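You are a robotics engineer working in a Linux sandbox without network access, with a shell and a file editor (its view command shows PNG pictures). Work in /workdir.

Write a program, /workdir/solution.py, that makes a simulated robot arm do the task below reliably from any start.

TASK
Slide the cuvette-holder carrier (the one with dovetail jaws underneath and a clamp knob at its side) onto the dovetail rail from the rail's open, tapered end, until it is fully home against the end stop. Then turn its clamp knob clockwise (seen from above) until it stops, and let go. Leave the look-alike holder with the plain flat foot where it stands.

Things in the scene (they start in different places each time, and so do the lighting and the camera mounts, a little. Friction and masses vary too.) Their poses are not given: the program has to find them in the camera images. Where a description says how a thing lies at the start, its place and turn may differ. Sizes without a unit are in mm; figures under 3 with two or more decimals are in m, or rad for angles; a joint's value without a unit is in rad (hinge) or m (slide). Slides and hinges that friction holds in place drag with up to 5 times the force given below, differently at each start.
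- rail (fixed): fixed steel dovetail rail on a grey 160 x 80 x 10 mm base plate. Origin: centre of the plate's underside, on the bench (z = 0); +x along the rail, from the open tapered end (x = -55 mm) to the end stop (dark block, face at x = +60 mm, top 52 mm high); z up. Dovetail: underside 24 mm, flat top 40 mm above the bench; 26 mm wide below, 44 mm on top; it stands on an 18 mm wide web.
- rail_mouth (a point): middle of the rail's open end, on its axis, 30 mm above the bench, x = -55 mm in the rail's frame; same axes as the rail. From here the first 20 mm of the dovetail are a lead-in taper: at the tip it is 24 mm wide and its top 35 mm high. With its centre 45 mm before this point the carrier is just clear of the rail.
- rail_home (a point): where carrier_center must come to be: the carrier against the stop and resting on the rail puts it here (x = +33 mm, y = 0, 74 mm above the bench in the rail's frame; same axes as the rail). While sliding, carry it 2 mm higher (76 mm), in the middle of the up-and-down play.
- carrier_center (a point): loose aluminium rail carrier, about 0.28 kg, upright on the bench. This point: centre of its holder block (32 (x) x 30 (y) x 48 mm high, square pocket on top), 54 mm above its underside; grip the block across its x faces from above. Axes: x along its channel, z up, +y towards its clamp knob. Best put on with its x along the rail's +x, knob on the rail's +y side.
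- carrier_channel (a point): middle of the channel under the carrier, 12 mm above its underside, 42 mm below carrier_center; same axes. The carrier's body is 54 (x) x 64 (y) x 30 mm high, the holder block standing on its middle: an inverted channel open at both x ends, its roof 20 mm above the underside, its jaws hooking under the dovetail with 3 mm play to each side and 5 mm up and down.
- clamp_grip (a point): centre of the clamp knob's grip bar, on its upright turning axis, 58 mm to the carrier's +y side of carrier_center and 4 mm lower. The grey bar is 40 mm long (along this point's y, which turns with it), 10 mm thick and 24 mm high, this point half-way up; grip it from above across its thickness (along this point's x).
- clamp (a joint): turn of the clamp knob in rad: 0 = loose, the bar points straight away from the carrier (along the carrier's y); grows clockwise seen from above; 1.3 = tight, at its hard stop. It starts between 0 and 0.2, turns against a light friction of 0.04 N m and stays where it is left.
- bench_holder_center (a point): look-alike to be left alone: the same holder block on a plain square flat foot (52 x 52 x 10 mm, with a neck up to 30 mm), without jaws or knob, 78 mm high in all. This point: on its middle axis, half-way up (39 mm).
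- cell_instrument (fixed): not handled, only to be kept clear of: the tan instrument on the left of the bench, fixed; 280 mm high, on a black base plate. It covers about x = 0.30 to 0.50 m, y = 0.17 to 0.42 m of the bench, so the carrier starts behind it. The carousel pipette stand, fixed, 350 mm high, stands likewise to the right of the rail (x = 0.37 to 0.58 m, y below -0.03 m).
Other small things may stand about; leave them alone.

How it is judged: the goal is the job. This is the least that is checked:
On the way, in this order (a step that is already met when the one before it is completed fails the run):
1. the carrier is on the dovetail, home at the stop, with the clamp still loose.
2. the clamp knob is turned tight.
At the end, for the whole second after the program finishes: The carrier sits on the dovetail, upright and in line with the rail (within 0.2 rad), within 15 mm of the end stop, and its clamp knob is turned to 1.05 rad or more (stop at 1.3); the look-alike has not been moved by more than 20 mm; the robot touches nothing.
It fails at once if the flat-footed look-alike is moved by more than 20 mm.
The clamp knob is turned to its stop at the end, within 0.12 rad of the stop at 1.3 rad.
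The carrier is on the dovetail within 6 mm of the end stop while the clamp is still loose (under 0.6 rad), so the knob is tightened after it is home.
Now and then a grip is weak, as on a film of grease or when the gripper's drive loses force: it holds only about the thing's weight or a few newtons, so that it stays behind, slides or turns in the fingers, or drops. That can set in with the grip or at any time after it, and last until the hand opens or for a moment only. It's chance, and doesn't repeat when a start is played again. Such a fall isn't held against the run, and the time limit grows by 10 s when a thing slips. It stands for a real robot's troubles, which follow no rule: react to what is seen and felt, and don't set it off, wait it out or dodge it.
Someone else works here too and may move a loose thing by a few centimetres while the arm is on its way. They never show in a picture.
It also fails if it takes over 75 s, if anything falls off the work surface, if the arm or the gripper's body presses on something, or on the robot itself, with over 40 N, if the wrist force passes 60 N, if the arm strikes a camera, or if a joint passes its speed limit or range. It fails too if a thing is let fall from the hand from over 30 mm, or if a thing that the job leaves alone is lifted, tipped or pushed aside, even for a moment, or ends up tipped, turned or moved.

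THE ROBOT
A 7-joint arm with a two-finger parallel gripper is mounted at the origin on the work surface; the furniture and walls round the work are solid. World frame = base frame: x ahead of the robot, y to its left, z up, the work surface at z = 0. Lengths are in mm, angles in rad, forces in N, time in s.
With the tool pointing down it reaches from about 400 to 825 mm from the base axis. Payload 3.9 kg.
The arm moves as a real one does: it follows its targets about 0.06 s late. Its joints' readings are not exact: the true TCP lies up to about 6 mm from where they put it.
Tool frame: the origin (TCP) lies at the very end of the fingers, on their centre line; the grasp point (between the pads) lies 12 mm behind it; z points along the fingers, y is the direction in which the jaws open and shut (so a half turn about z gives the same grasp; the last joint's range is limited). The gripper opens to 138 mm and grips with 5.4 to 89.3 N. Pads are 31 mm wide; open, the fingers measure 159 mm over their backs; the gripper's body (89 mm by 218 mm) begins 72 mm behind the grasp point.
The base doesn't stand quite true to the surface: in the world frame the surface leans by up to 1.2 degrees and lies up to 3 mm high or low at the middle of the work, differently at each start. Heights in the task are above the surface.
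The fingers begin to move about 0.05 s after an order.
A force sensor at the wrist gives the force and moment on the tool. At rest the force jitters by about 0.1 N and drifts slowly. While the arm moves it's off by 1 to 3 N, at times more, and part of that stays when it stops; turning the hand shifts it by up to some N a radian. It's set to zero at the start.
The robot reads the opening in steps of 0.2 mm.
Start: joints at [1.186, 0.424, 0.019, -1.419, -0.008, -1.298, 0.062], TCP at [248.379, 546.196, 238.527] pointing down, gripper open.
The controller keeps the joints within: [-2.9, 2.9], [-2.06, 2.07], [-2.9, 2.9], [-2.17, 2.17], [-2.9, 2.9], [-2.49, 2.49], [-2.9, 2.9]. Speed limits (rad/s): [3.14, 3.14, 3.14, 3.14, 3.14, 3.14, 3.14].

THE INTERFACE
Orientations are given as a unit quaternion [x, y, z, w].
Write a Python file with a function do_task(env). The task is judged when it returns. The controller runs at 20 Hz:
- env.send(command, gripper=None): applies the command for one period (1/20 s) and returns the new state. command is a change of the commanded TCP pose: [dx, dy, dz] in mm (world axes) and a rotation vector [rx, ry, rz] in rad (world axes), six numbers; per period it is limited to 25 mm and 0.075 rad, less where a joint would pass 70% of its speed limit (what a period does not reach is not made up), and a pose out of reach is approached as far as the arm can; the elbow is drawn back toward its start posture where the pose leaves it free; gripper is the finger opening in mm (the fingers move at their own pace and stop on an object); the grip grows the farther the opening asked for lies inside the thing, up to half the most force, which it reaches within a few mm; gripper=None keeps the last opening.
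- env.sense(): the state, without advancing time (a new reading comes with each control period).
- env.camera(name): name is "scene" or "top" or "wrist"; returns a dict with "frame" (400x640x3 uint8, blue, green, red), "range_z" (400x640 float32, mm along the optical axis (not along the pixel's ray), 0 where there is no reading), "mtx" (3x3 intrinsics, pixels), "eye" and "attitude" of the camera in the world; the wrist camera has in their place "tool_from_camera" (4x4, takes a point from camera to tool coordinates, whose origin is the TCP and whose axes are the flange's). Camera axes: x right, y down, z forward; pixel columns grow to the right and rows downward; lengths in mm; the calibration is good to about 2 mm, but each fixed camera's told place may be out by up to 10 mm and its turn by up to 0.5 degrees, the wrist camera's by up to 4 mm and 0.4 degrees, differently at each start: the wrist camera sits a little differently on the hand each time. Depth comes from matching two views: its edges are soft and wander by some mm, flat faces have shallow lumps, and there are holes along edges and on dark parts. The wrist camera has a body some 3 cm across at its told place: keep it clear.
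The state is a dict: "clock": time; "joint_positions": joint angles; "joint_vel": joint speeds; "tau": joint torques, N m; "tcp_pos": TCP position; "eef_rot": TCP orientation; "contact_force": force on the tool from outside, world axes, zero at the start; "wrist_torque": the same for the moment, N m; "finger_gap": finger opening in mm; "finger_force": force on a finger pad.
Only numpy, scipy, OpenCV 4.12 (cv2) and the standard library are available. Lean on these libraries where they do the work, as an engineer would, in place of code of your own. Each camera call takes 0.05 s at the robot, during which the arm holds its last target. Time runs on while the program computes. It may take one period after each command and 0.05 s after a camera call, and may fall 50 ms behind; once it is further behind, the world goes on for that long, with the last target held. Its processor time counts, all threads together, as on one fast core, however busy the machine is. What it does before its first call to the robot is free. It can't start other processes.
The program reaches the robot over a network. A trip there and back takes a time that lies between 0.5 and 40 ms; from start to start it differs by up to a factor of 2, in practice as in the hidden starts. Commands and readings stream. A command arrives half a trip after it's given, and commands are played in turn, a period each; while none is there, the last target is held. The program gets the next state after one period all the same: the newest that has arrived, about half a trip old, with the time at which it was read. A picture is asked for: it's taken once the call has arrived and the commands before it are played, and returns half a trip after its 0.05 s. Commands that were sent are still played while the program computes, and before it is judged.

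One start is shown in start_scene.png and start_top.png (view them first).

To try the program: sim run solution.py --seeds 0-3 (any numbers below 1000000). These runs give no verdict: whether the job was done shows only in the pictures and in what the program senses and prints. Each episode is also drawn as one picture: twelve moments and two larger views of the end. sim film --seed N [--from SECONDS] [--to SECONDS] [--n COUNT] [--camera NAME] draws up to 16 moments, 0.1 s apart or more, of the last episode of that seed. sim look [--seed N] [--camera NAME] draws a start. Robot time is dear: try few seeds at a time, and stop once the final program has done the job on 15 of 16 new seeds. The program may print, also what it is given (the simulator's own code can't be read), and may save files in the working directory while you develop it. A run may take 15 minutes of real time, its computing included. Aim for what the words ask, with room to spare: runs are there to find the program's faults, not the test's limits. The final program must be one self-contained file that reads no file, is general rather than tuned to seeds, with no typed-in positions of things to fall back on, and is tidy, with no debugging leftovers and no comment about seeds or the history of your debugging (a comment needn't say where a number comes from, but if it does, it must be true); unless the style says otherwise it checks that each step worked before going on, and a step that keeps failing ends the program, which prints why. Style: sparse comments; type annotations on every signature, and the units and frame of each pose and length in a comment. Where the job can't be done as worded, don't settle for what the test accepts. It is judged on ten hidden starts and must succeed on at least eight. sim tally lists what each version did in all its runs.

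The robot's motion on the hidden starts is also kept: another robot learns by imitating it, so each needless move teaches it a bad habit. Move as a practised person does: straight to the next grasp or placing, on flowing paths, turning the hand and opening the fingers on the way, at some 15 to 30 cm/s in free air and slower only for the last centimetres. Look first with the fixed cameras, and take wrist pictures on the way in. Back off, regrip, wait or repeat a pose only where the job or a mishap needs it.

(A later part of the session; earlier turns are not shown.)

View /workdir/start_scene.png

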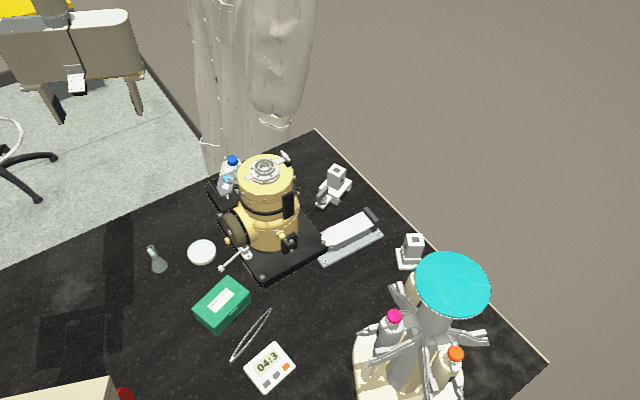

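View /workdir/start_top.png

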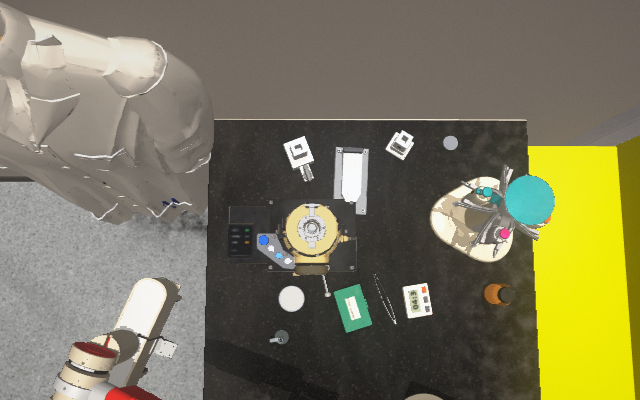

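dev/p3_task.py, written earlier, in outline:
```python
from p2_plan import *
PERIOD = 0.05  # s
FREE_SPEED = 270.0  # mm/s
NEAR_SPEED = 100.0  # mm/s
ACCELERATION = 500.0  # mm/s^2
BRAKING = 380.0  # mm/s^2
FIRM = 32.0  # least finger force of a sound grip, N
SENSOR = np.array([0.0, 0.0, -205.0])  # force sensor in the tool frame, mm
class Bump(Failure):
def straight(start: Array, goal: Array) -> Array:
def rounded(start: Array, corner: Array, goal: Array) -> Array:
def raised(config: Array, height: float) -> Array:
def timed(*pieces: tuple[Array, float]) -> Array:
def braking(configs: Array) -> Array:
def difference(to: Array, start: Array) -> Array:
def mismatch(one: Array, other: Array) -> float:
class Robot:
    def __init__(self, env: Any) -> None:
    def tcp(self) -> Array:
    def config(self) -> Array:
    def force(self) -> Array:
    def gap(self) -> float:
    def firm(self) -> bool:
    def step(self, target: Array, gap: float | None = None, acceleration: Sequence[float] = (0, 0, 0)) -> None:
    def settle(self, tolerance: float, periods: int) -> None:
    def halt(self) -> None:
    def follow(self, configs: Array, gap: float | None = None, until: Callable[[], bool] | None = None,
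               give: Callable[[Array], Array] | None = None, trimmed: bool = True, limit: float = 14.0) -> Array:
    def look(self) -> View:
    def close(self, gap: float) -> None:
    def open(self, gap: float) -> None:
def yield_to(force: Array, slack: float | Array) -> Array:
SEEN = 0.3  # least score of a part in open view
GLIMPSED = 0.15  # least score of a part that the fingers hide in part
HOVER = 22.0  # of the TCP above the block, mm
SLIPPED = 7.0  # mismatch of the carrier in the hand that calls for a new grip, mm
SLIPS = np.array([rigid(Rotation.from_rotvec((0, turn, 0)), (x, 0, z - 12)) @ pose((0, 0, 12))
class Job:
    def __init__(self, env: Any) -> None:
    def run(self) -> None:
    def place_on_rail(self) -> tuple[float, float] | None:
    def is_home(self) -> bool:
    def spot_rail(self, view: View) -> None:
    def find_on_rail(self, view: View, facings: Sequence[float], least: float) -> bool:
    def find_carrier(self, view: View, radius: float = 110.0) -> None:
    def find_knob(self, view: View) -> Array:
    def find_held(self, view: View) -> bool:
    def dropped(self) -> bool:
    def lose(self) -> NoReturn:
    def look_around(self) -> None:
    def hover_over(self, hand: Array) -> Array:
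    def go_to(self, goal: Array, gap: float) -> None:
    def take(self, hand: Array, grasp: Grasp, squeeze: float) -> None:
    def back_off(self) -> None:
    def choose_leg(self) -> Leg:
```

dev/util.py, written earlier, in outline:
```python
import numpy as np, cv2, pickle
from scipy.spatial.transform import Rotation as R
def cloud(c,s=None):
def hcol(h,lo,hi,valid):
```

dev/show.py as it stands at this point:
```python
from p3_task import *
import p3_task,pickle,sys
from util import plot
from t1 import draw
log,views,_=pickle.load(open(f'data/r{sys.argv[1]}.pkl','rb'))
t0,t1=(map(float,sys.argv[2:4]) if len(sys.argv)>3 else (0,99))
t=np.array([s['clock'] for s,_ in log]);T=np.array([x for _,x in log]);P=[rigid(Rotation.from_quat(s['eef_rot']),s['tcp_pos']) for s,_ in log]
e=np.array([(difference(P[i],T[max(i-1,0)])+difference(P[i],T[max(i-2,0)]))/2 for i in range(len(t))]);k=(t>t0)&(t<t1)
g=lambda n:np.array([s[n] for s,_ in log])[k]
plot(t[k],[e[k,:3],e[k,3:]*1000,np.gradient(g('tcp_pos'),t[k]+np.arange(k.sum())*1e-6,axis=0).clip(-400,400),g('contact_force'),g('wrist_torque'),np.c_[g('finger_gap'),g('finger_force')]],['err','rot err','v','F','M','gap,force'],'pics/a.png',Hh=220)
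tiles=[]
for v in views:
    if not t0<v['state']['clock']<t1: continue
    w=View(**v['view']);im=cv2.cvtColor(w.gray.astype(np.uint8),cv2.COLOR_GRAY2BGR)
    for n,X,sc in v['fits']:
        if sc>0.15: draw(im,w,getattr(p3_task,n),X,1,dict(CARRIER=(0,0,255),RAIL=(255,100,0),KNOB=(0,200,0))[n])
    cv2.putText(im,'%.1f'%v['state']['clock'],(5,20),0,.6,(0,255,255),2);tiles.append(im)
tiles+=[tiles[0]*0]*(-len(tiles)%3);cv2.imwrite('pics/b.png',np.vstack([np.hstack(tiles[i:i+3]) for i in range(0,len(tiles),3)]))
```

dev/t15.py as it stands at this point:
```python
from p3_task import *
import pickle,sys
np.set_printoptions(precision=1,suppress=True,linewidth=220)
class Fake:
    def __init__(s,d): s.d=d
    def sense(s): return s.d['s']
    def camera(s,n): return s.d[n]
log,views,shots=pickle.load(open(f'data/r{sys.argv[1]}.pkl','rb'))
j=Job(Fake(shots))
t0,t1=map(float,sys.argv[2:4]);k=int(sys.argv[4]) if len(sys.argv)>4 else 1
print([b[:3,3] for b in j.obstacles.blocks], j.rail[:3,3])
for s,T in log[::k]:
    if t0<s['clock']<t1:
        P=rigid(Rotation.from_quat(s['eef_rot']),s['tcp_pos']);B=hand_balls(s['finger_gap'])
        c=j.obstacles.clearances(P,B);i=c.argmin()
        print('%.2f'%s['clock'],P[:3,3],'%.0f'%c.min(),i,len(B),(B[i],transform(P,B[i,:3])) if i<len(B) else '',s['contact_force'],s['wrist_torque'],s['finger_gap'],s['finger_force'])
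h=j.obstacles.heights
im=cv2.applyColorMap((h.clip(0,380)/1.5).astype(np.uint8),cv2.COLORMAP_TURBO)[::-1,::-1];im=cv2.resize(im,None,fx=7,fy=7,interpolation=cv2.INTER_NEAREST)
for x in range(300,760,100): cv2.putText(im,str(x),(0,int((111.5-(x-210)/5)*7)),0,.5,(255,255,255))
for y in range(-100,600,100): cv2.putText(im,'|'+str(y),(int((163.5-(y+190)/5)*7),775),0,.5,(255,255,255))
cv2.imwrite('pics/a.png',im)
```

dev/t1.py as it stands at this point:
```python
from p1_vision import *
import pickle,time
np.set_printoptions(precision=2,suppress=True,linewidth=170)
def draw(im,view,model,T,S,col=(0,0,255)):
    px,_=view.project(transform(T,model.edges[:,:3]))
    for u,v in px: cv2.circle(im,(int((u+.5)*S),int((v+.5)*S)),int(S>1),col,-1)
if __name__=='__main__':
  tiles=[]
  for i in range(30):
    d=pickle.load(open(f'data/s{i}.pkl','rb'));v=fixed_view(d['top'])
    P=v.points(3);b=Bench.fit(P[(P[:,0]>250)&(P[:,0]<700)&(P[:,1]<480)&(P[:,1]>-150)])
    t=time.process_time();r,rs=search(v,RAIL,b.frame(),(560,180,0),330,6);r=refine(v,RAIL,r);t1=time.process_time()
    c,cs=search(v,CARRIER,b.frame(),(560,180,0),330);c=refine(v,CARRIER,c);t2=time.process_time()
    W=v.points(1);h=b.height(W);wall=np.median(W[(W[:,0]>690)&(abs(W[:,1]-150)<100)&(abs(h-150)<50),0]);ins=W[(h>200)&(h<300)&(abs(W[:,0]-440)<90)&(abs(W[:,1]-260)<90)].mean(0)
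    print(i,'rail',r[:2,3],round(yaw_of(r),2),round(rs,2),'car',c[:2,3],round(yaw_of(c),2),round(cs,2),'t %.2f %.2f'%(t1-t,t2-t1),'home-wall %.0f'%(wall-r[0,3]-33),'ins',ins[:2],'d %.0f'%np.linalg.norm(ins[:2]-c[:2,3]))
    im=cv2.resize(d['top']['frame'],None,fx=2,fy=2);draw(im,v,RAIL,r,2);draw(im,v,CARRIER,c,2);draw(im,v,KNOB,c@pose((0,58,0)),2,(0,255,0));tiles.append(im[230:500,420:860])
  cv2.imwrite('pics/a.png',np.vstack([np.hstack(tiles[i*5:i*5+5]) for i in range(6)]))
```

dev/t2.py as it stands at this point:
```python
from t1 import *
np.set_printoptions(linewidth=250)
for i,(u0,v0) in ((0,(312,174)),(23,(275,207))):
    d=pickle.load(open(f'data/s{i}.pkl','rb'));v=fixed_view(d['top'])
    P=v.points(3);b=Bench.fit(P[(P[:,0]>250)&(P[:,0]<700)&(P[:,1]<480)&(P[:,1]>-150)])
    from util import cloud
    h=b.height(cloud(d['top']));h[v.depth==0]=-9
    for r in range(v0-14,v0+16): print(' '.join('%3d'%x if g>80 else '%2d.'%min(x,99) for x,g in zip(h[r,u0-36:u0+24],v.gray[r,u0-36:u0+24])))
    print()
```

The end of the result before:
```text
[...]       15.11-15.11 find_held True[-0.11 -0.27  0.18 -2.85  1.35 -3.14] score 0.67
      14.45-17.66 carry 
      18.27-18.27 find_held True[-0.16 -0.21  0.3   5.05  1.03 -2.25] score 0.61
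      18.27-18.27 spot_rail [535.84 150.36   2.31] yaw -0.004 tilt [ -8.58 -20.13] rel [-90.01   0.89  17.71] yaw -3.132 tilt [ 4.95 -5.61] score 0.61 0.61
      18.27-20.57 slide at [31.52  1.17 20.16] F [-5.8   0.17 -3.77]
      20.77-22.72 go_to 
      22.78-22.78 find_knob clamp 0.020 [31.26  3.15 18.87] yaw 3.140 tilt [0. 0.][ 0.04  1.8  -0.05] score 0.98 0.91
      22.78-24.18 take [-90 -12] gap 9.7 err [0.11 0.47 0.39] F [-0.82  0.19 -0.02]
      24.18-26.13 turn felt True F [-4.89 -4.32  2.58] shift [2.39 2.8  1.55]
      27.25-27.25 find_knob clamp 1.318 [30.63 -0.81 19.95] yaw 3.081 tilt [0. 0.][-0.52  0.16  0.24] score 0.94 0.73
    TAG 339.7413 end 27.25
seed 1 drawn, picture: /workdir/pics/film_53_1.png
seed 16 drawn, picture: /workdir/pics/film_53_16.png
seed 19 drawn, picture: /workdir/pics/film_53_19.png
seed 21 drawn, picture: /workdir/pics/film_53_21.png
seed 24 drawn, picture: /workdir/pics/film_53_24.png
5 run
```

```bash
cd /workdir; export OMP_NUM_THREADS=1; cat > dev/t16.py <<'E'
from p3_task import *
import pickle,sys
from util import plot
np.set_printoptions(precision=3,suppress=True,linewidth=220)
def load(i):
    log,views,sh=pickle.load(open(f'data/r{i}.pkl','rb'))
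    io=sh['io'];u=sh['s']['tcp_pos']+np.cumsum([c[:3] for c,_ in io],0);g=lambda n:np.array([s[n] for _,s in io])
    return g('clock'),u,g('tcp_pos'),g('joint_positions'),g('joint_vel'),g('tau'),g('contact_force'),np.array([T[:3,3] for _,T in log])
if __name__=='__main__':
    t,u,p,q,qd,tau,F,T=load(sys.argv[1]);k=(t>float(sys.argv[2]))&(t<float(sys.argv[3]))
    a=np.c_[-p[:,1],p[:,0],0*t];a/=np.linalg.norm(a,axis=1,keepdims=True)
    lag=lambda x:(np.roll(x,1,0)+np.roll(x,2,0))/2
    v=np.gradient(lag(T),axis=0)/.05
    plot(t[k],[np.c_[((p-lag(u))*a).sum(1),((p-lag(T))*a).sum(1)][k],np.c_[(v*a).sum(1),(np.gradient(p,axis=0)*a).sum(1)/.05][k],qd[k][:,[0,2,4]],tau[k][:,[0,2,4]],q[k][:,[0,2,4]]],['p-u, p-T','v','qd135','tau135','q135'],'pics/a.png',Hh=250)
E
python dev/t16.py 19 0.7 18
```

View /workdir/pics/a.png

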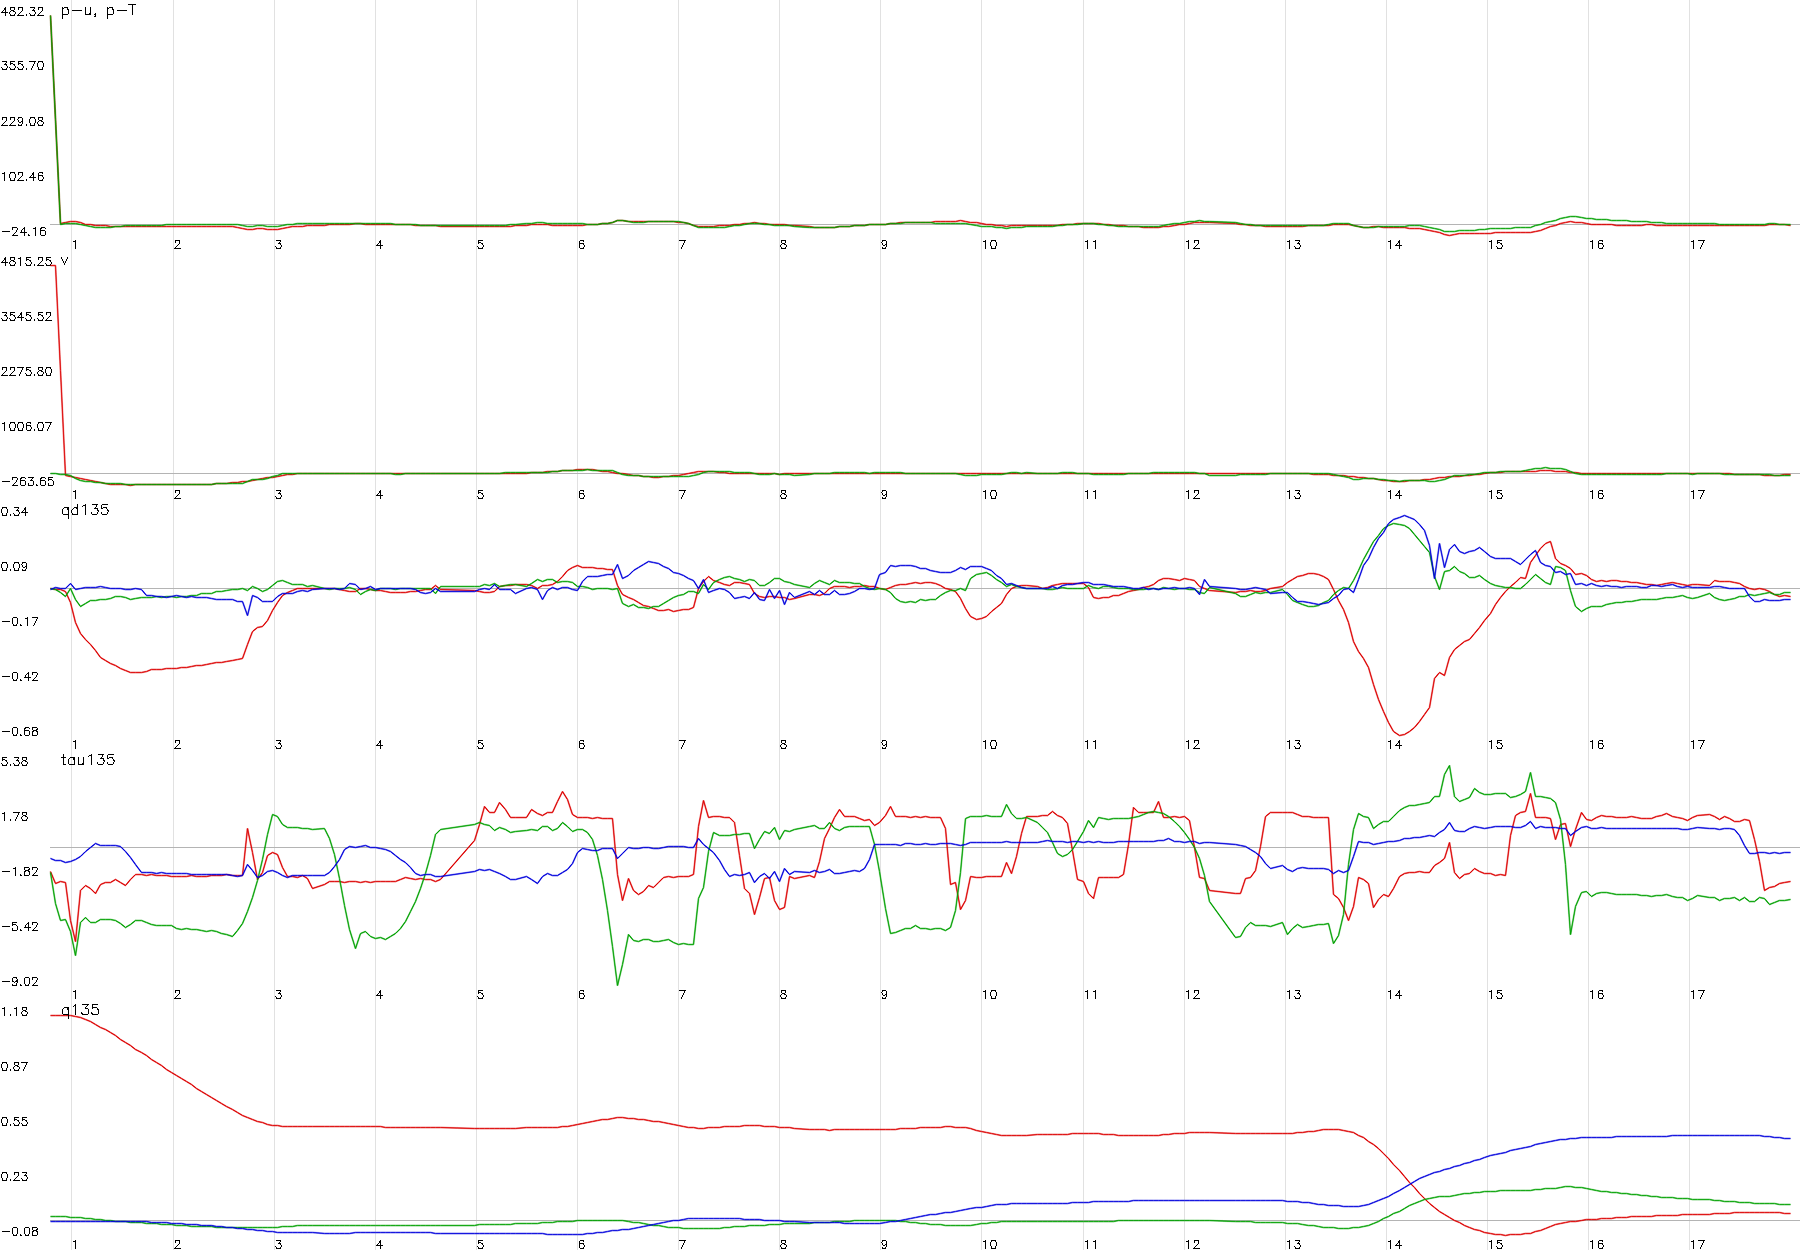

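```bash
cd /workdir; export OMP_NUM_THREADS=1; python dev/t16.py 19 5.5 18
```

View /workdir/pics/a.png

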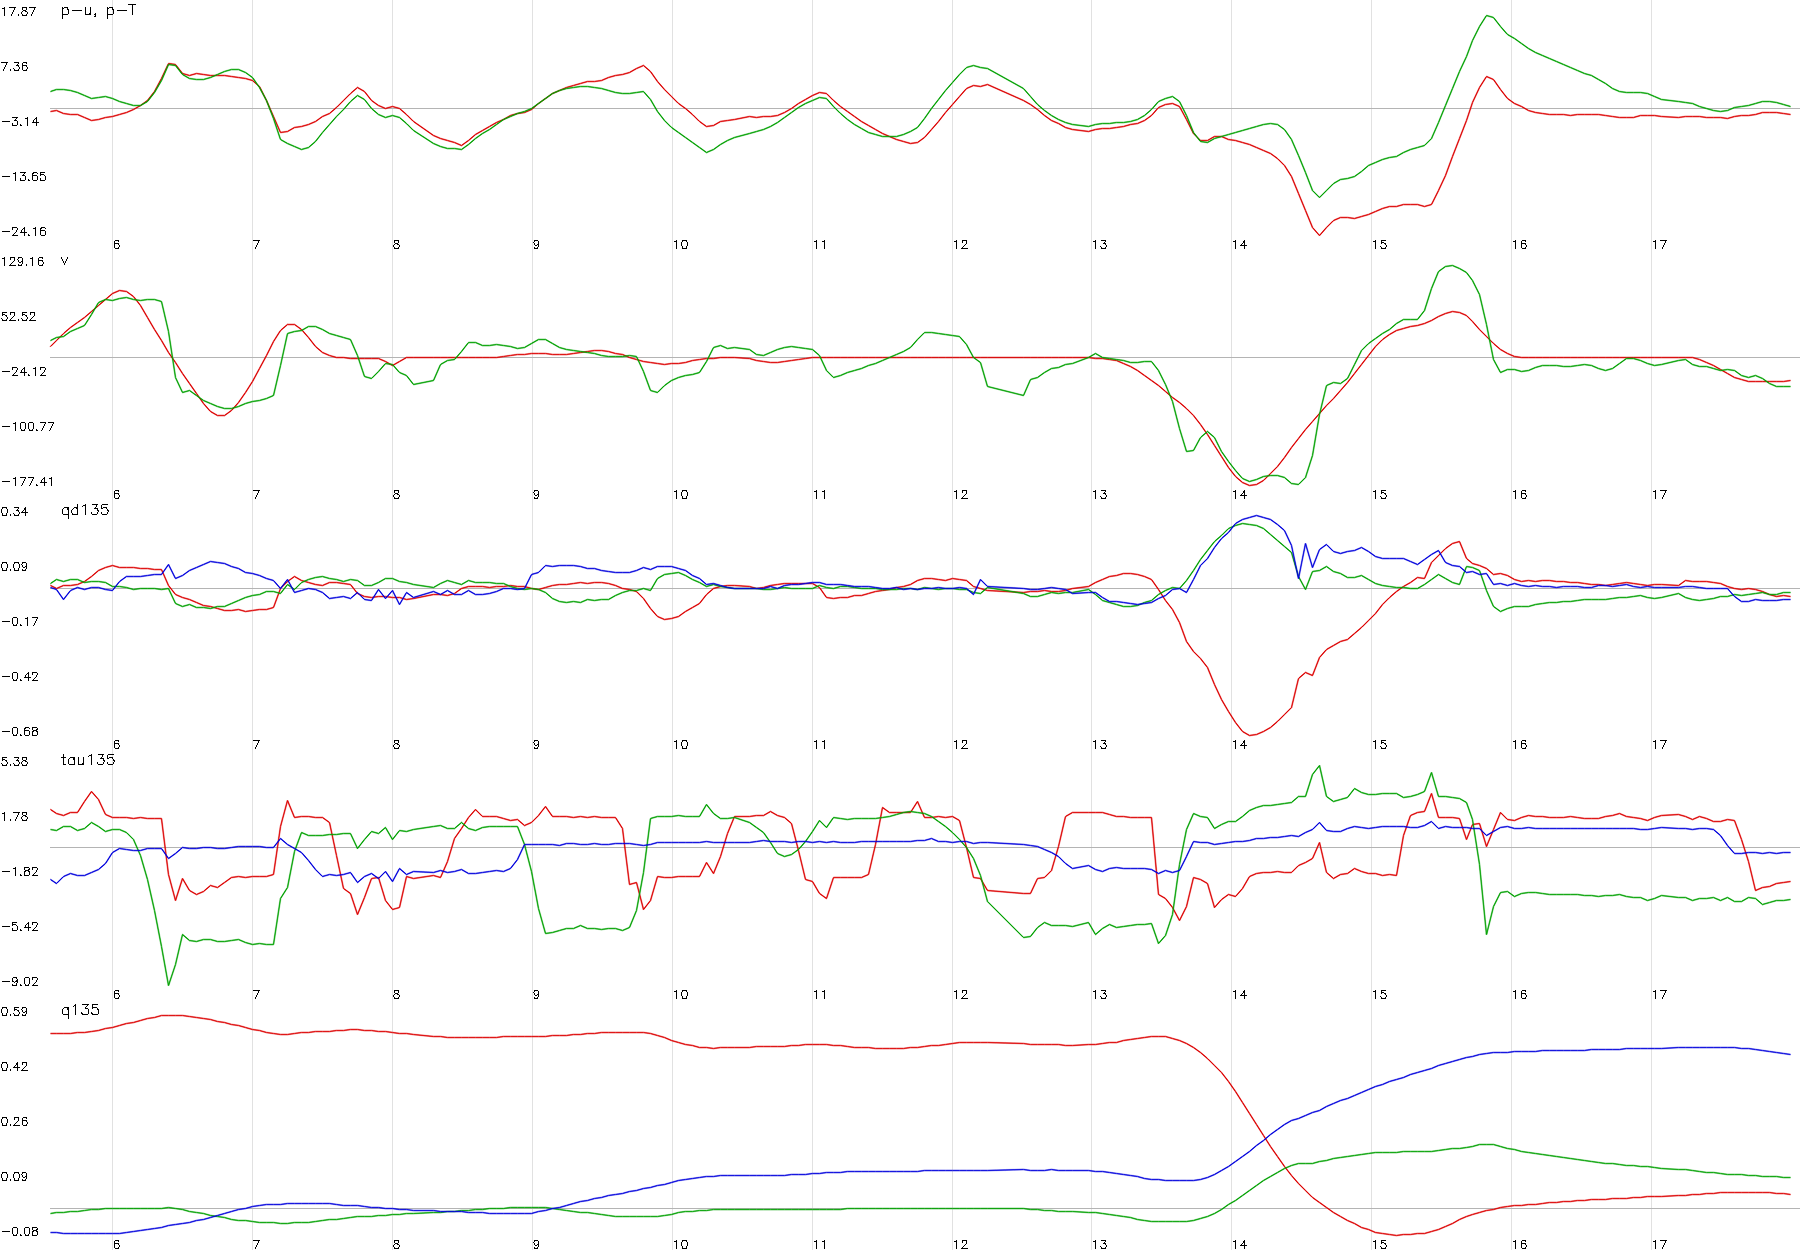

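```bash
cd /workdir; export OMP_NUM_THREADS=1; cat > dev/t17.py <<'E'
from p3_task import *
import pickle,sys,re
np.set_printoptions(precision=1,suppress=True,linewidth=220)
for i in sys.argv[1:]:
    log,views,sh=pickle.load(open(f'data/r{i}.pkl','rb'))
    t=np.array([s['clock'] for s,_ in log]);T=np.array([x for _,x in log]);p=np.array([s['tcp_pos'] for s,_ in log])
    e=p-(np.roll(T,1,0)+np.roll(T,2,0))[:,:3,3]/2
    o=[]
    for m in re.finditer(r'([\d.]+)- ?([\d.]+) take (\[.*?\]) gap ([\d.]+)',open(f'data/r{i}.txt').read()):
        k=np.flatnonzero((t>float(m[1]))&(t<float(m[2])));g=T[k[-1]]
        ins=k[(p[k,2]<g[2,3]+32)&(p[k,2]>g[2,3]+3)];d=(p[ins]-g[:3,3])[:,:2]
        y=g[:2,1];k0=k[0]-1
        o.append(f"start e{np.linalg.norm(e[k0,:2]):.0f} v{np.linalg.norm((p[k0]-p[k0-1])[:2])*20:.0f} shift {np.linalg.norm((g-T[k0])[:2,3]):.0f} -> jaw {abs(d@y).max():.1f} any {np.linalg.norm(d,axis=1).max():.1f}")
    print(i,' | '.join(o))
E
python dev/t17.py 0 14 18 26 4 22 3 10 13 27 28 1 16 19 21 24
```

```text
0 start e7 v35 shift 3 -> jaw 1.2 any 1.9 | start e1 v7 shift 2 -> jaw 1.5 any 1.5 | start e2 v9 shift 3 -> jaw 2.9 any 3.0
14 start e0 v6 shift 6 -> jaw 0.4 any 2.0 | start e2 v6 shift 2 -> jaw 0.5 any 0.7
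18 start e5 v8 shift 42 -> jaw 0.4 any 1.1 | start e1 v6 shift 1 -> jaw 0.2 any 0.5
26 start e5 v5 shift 2 -> jaw 1.3 any 2.0 | start e7 v31 shift 0 -> jaw 0.4 any 0.5 | start e1 v10 shift 3 -> jaw 1.1 any 1.9 | start e3 v14 shift 6 -> jaw 3.8 any 3.8
4 start e0 v24 shift 4 -> jaw 3.2 any 4.4 | start e5 v8 shift 7 -> jaw 1.1 any 10.1 | start e3 v5 shift 10 -> jaw 3.8 any 4.0 | start e3 v12 shift 1 -> jaw 2.1 any 2.4
22 start e6 v8 shift 6 -> jaw 1.2 any 1.5 | start e3 v11 shift 3 -> jaw 0.5 any 3.0 | start e0 v9 shift 0 -> jaw 4.1 any 4.4 | start e4 v8 shift 1 -> jaw 0.9 any 0.9
3 start e1 v7 shift 27 -> jaw 1.4 any 1.9 | start e5 v6 shift 1 -> jaw 0.5 any 1.5
10 start e9 v27 shift 3 -> jaw 1.1 any 1.4 | start e1 v2 shift 0 -> jaw 1.6 any 1.6 | start e2 v5 shift 2 -> jaw 1.8 any 2.0
13 start e5 v30 shift 31 -> jaw 2.0 any 4.3 | start e1 v1 shift 0 -> jaw 2.2 any 2.2 | start e10 v43 shift 3 -> jaw 2.3 any 3.5
27 start e3 v11 shift 32 -> jaw 6.5 any 6.7 | start e2 v8 shift 1 -> jaw 0.7 any 1.8 | start e14 v36 shift 4 -> jaw 5.1 any 5.1
28 start e1 v6 shift 6 -> jaw 1.0 any 1.5 | start e0 v9 shift 2 -> jaw 0.7 any 1.1 | start e8 v23 shift 4 -> jaw 1.9 any 4.9 | start e6 v1 shift 1 -> jaw 2.2 any 5.9
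1 start e0 v7 shift 1 -> jaw 1.3 any 1.3 | start e1 v19 shift 1 -> jaw 0.4 any 1.4 | start e3 v9 shift 1 -> jaw 1.1 any 1.2 | start e1 v10 shift 1 -> jaw 0.3 any 1.3
16 start e9 v14 shift 17 -> jaw 5.0 any 7.5 | start e1 v6 shift 2 -> jaw 2.1 any 2.9
19 start e3 v9 shift 1 -> jaw 1.4 any 2.7 | start e6 v11 shift 3 -> jaw 2.2 any 2.3 | start e2 v13 shift 2 -> jaw 0.4 any 0.6
21 start e3 v3 shift 6 -> jaw 2.3 any 3.9 | start e3 v10 shift 13 -> jaw 4.2 any 6.4 | start e2 v3 shift 3 -> jaw 1.1 any 2.4
24 start e2 v10 shift 39 -> jaw 2.2 any 5.0 | start e4 v12 shift 3 -> jaw 1.9 any 1.9 | start e1 v14 shift 3 -> jaw 0.3 any 0.8
```

```bash
cd /workdir; export OMP_NUM_THREADS=1; python dev/show.py 21 5 19; cp pics/b.png pics/c.png;  python dev/show.py 24 3 19; python dev/t15.py 24 0 0
```

View /workdir/pics/c.png

View /workdir/pics/b.png

```text
[array([528.6,  40. ,  -2.9])] [535.6 151.5  -0.7]
```

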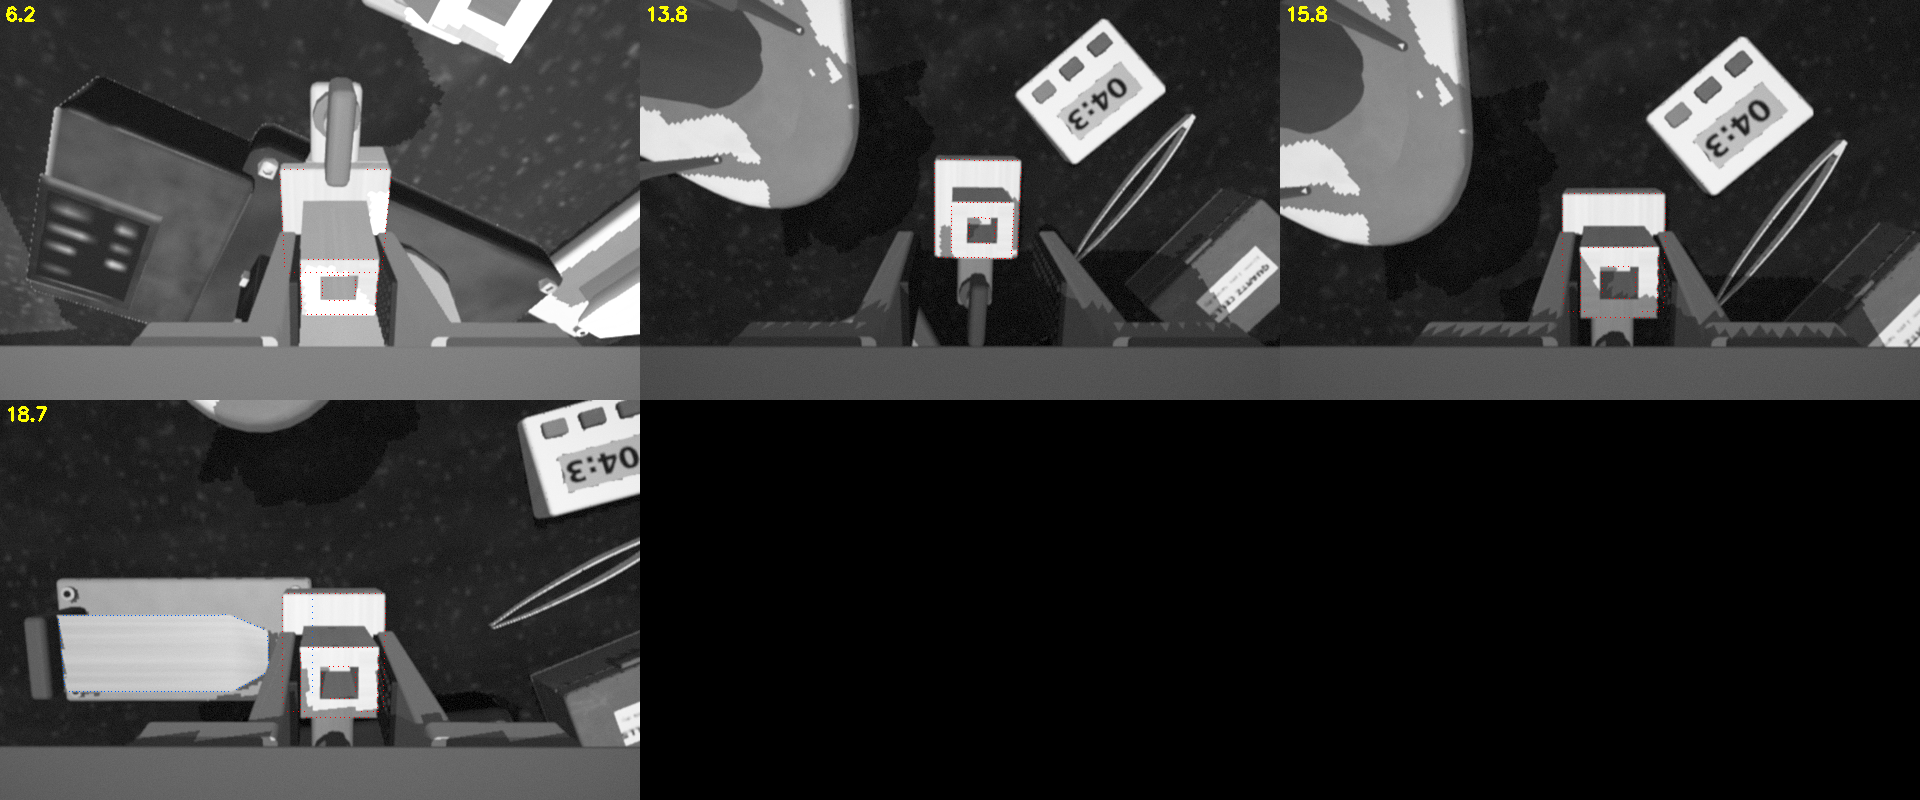

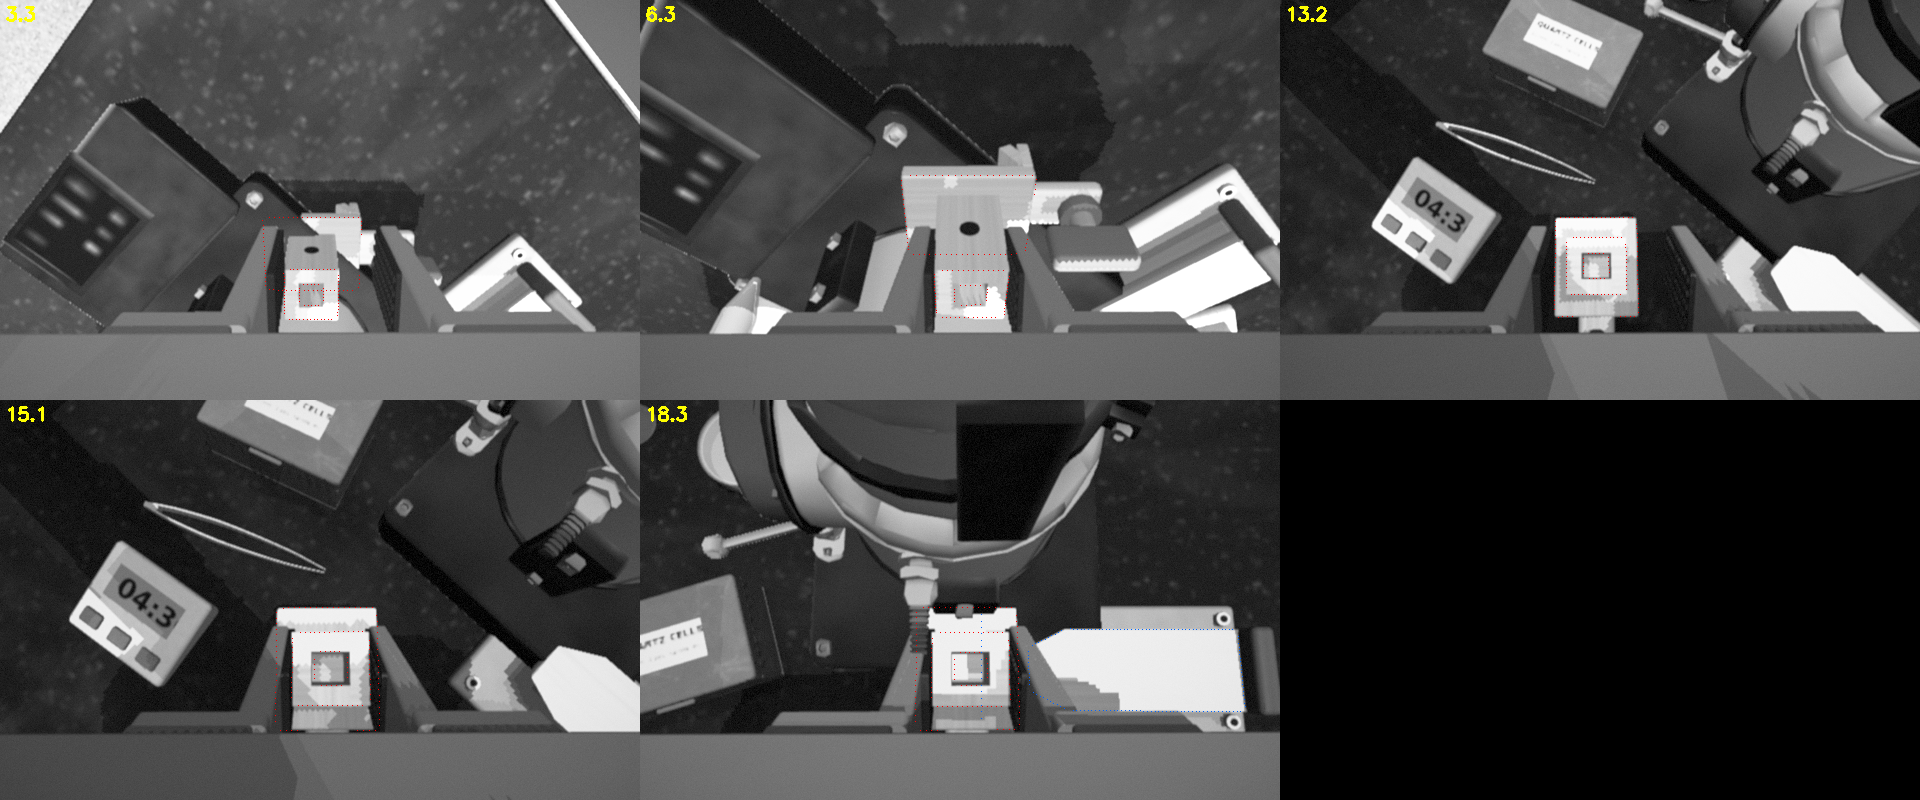

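```bash
cd /workdir; export OMP_NUM_THREADS=1; cat > dev/t18.py <<'E'
from p3_task import *
from t1 import draw
import pickle,sys,glob
np.set_printoptions(precision=1,suppress=True,linewidth=220)
tiles=[]
for f in [f'data/s{i}.pkl' for i in range(30)]+['data/r21.pkl','data/r22.pkl']:
    d=pickle.load(open(f,'rb'));d=d[2] if isinstance(d,tuple) else d
    tcp=rigid(Rotation.from_quat(d['s']['eef_rot']),d['s']['tcp_pos'])
    top,bench=registered(fixed_view(d['top']),View.of(d['wrist'],tcp@true_mount(d['wrist'],d['s']['finger_gap'])))
    g,pts=bench.frame(),top.points(2)
    c,sc=search(top,CARRIER,g,pts);r,sr=search(top,RAIL,g,pts,6);l,sl=search(top,HOLDER,g,pts[~within(pts,c,40)])
    l2,s2=search(top,HOLDER,g,pts[~within(pts,c,40)&~within(pts,l,40)])
    print(f,'carrier %.2f rail %.2f LA %.2f'%(sc,sr,sl),l[:2,3],'next %.2f'%s2,l2[:2,3])
    im=d['top']['frame'].copy();u=top.project(transform(l,np.array([[0,0,78.]])))[0][0].astype(int);cv2.circle(im,tuple(u),14,(0,255,0) if sl>.6 else (0,0,255),1)
    tiles.append(cv2.putText(im[110:300,170:410].copy(),f[5:-4],(3,15),0,.5,(0,255,255)))
cv2.imwrite('pics/a.png',np.vstack([np.hstack(tiles[i:i+8]) for i in range(0,32,8)]))
E
python dev/t18.py
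```

View /workdir/pics/a.png

```text
data/s0.pkl carrier 0.61 rail 0.86 LA 0.69 [ 305.6 -152.9] next 0.29 [545.6 649.9]
data/s1.pkl carrier 0.65 rail 0.90 LA 0.96 [551.6  31.7] next 0.64 [ 309.  -152.9]
data/s2.pkl carrier 0.65 rail 0.80 LA 0.92 [607.  171.7] next 0.43 [ 302.1 -149.8]
data/s3.pkl carrier 0.59 rail 0.86 LA 0.97 [635.9 195. ] next 0.58 [ 300.3 -160.5]
data/s4.pkl carrier 0.51 rail 0.61 LA 0.87 [501.2  54.8] next 0.75 [ 296.2 -146. ]
data/s5.pkl carrier 0.64 rail 0.72 LA 0.68 [527.4 355.6] next 0.58 [ 307.3 -149.5]
data/s6.pkl carrier 0.61 rail 0.87 LA 0.95 [642.5 250.3] next 0.57 [ 310.5 -152.1]
data/s7.pkl carrier 0.50 rail 0.92 LA 0.97 [582.5 216.2] next 0.68 [ 310.  -158.9]
data/s8.pkl carrier 0.75 rail 0.86 LA 0.81 [523.1 318. ] next 0.62 [ 303.4 -155.8]
data/s9.pkl carrier 0.51 rail 0.92 LA 0.83 [624.6 326.8] next 0.53 [ 303.9 -149.4]
data/s10.pkl carrier 0.62 rail 0.85 LA 0.62 [626.7 216.7] next 0.65 [ 306.3 -156.9]
data/s11.pkl carrier 0.65 rail 0.79 LA 0.74 [632.8 334.7] next 0.48 [ 317.3 -154.5]
data/s12.pkl carrier 0.71 rail 0.76 LA 0.88 [616.9 211.1] next 0.65 [ 299.2 -157.7]
data/s13.pkl carrier 0.64 rail 0.90 LA 0.91 [593.7 175.9] next 0.58 [ 307.4 -156.7]
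data/s14.pkl carrier 0.53 rail 0.97 LA 0.84 [640.9 363.5] next 0.60 [ 315. -148.]
data/s15.pkl carrier 0.66 rail 0.87 LA 0.97 [592. 310.] next 0.51 [ 307.6 -153.4]
data/s16.pkl carrier 0.62 rail 0.80 LA 0.64 [631.1 157.1] next 0.51 [ 302.5 -150.5]
data/s17.pkl carrier 0.57 rail 0.83 LA 0.87 [578.2 329.1] next 0.61 [ 304.2 -161.6]
data/s18.pkl carrier 0.41 rail 0.78 LA 0.66 [595.4 330.2] next 0.69 [ 306.5 -147.1]
data/s19.pkl carrier 0.64 rail 0.82 LA 0.78 [500.8 442.3] next 0.66 [ 315.3 -153.2]
data/s20.pkl carrier 0.56 rail 0.80 LA 0.81 [601.3 321.1] next 0.27 [ 310.4 -142.8]
data/s21.pkl carrier 0.47 rail 0.76 LA 0.56 [623.6 313.6] next 0.34 [ 311.6 -153.7]
data/s22.pkl carrier 0.50 rail 0.95 LA 0.38 [603.4 306. ] next 0.61 [ 306.5 -149.4]
data/s23.pkl carrier 0.54 rail 0.79 LA 0.65 [656.3 336.7] next 0.61 [ 303.2 -154. ]
data/s24.pkl carrier 0.76 rail 0.83 LA 1.00 [526.4  38.2] next 0.65 [ 299.9 -153.4]
data/s25.pkl carrier 0.60 rail 0.95 LA 0.64 [498.3 311.9] next 0.49 [ 314.9 -145.8]
data/s26.pkl carrier 0.50 rail 0.72 LA 0.92 [642.6 350.9] next 0.56 [ 301.9 -153.5]
data/s27.pkl carrier 0.68 rail 0.72 LA 0.86 [611.6 247.5] next 0.62 [ 315.6 -153.4]
data/s28.pkl carrier 0.54 rail 0.78 LA 0.69 [460.4  39.6] next 0.68 [ 699.7 -473.1]
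data/s29.pkl carrier 0.53 rail 0.90 LA 0.82 [502.5  52.5] next 0.68 [ 312.3 -156.6]
data/r21.pkl carrier 0.47 rail 0.83 LA 0.64 [618.9 313.4] next 0.62 [ 304.1 -159.8]
data/r22.pkl carrier 0.46 rail 0.96 LA 0.84 [602.  311.8] next 0.56 [ 307.1 -144.3]
```

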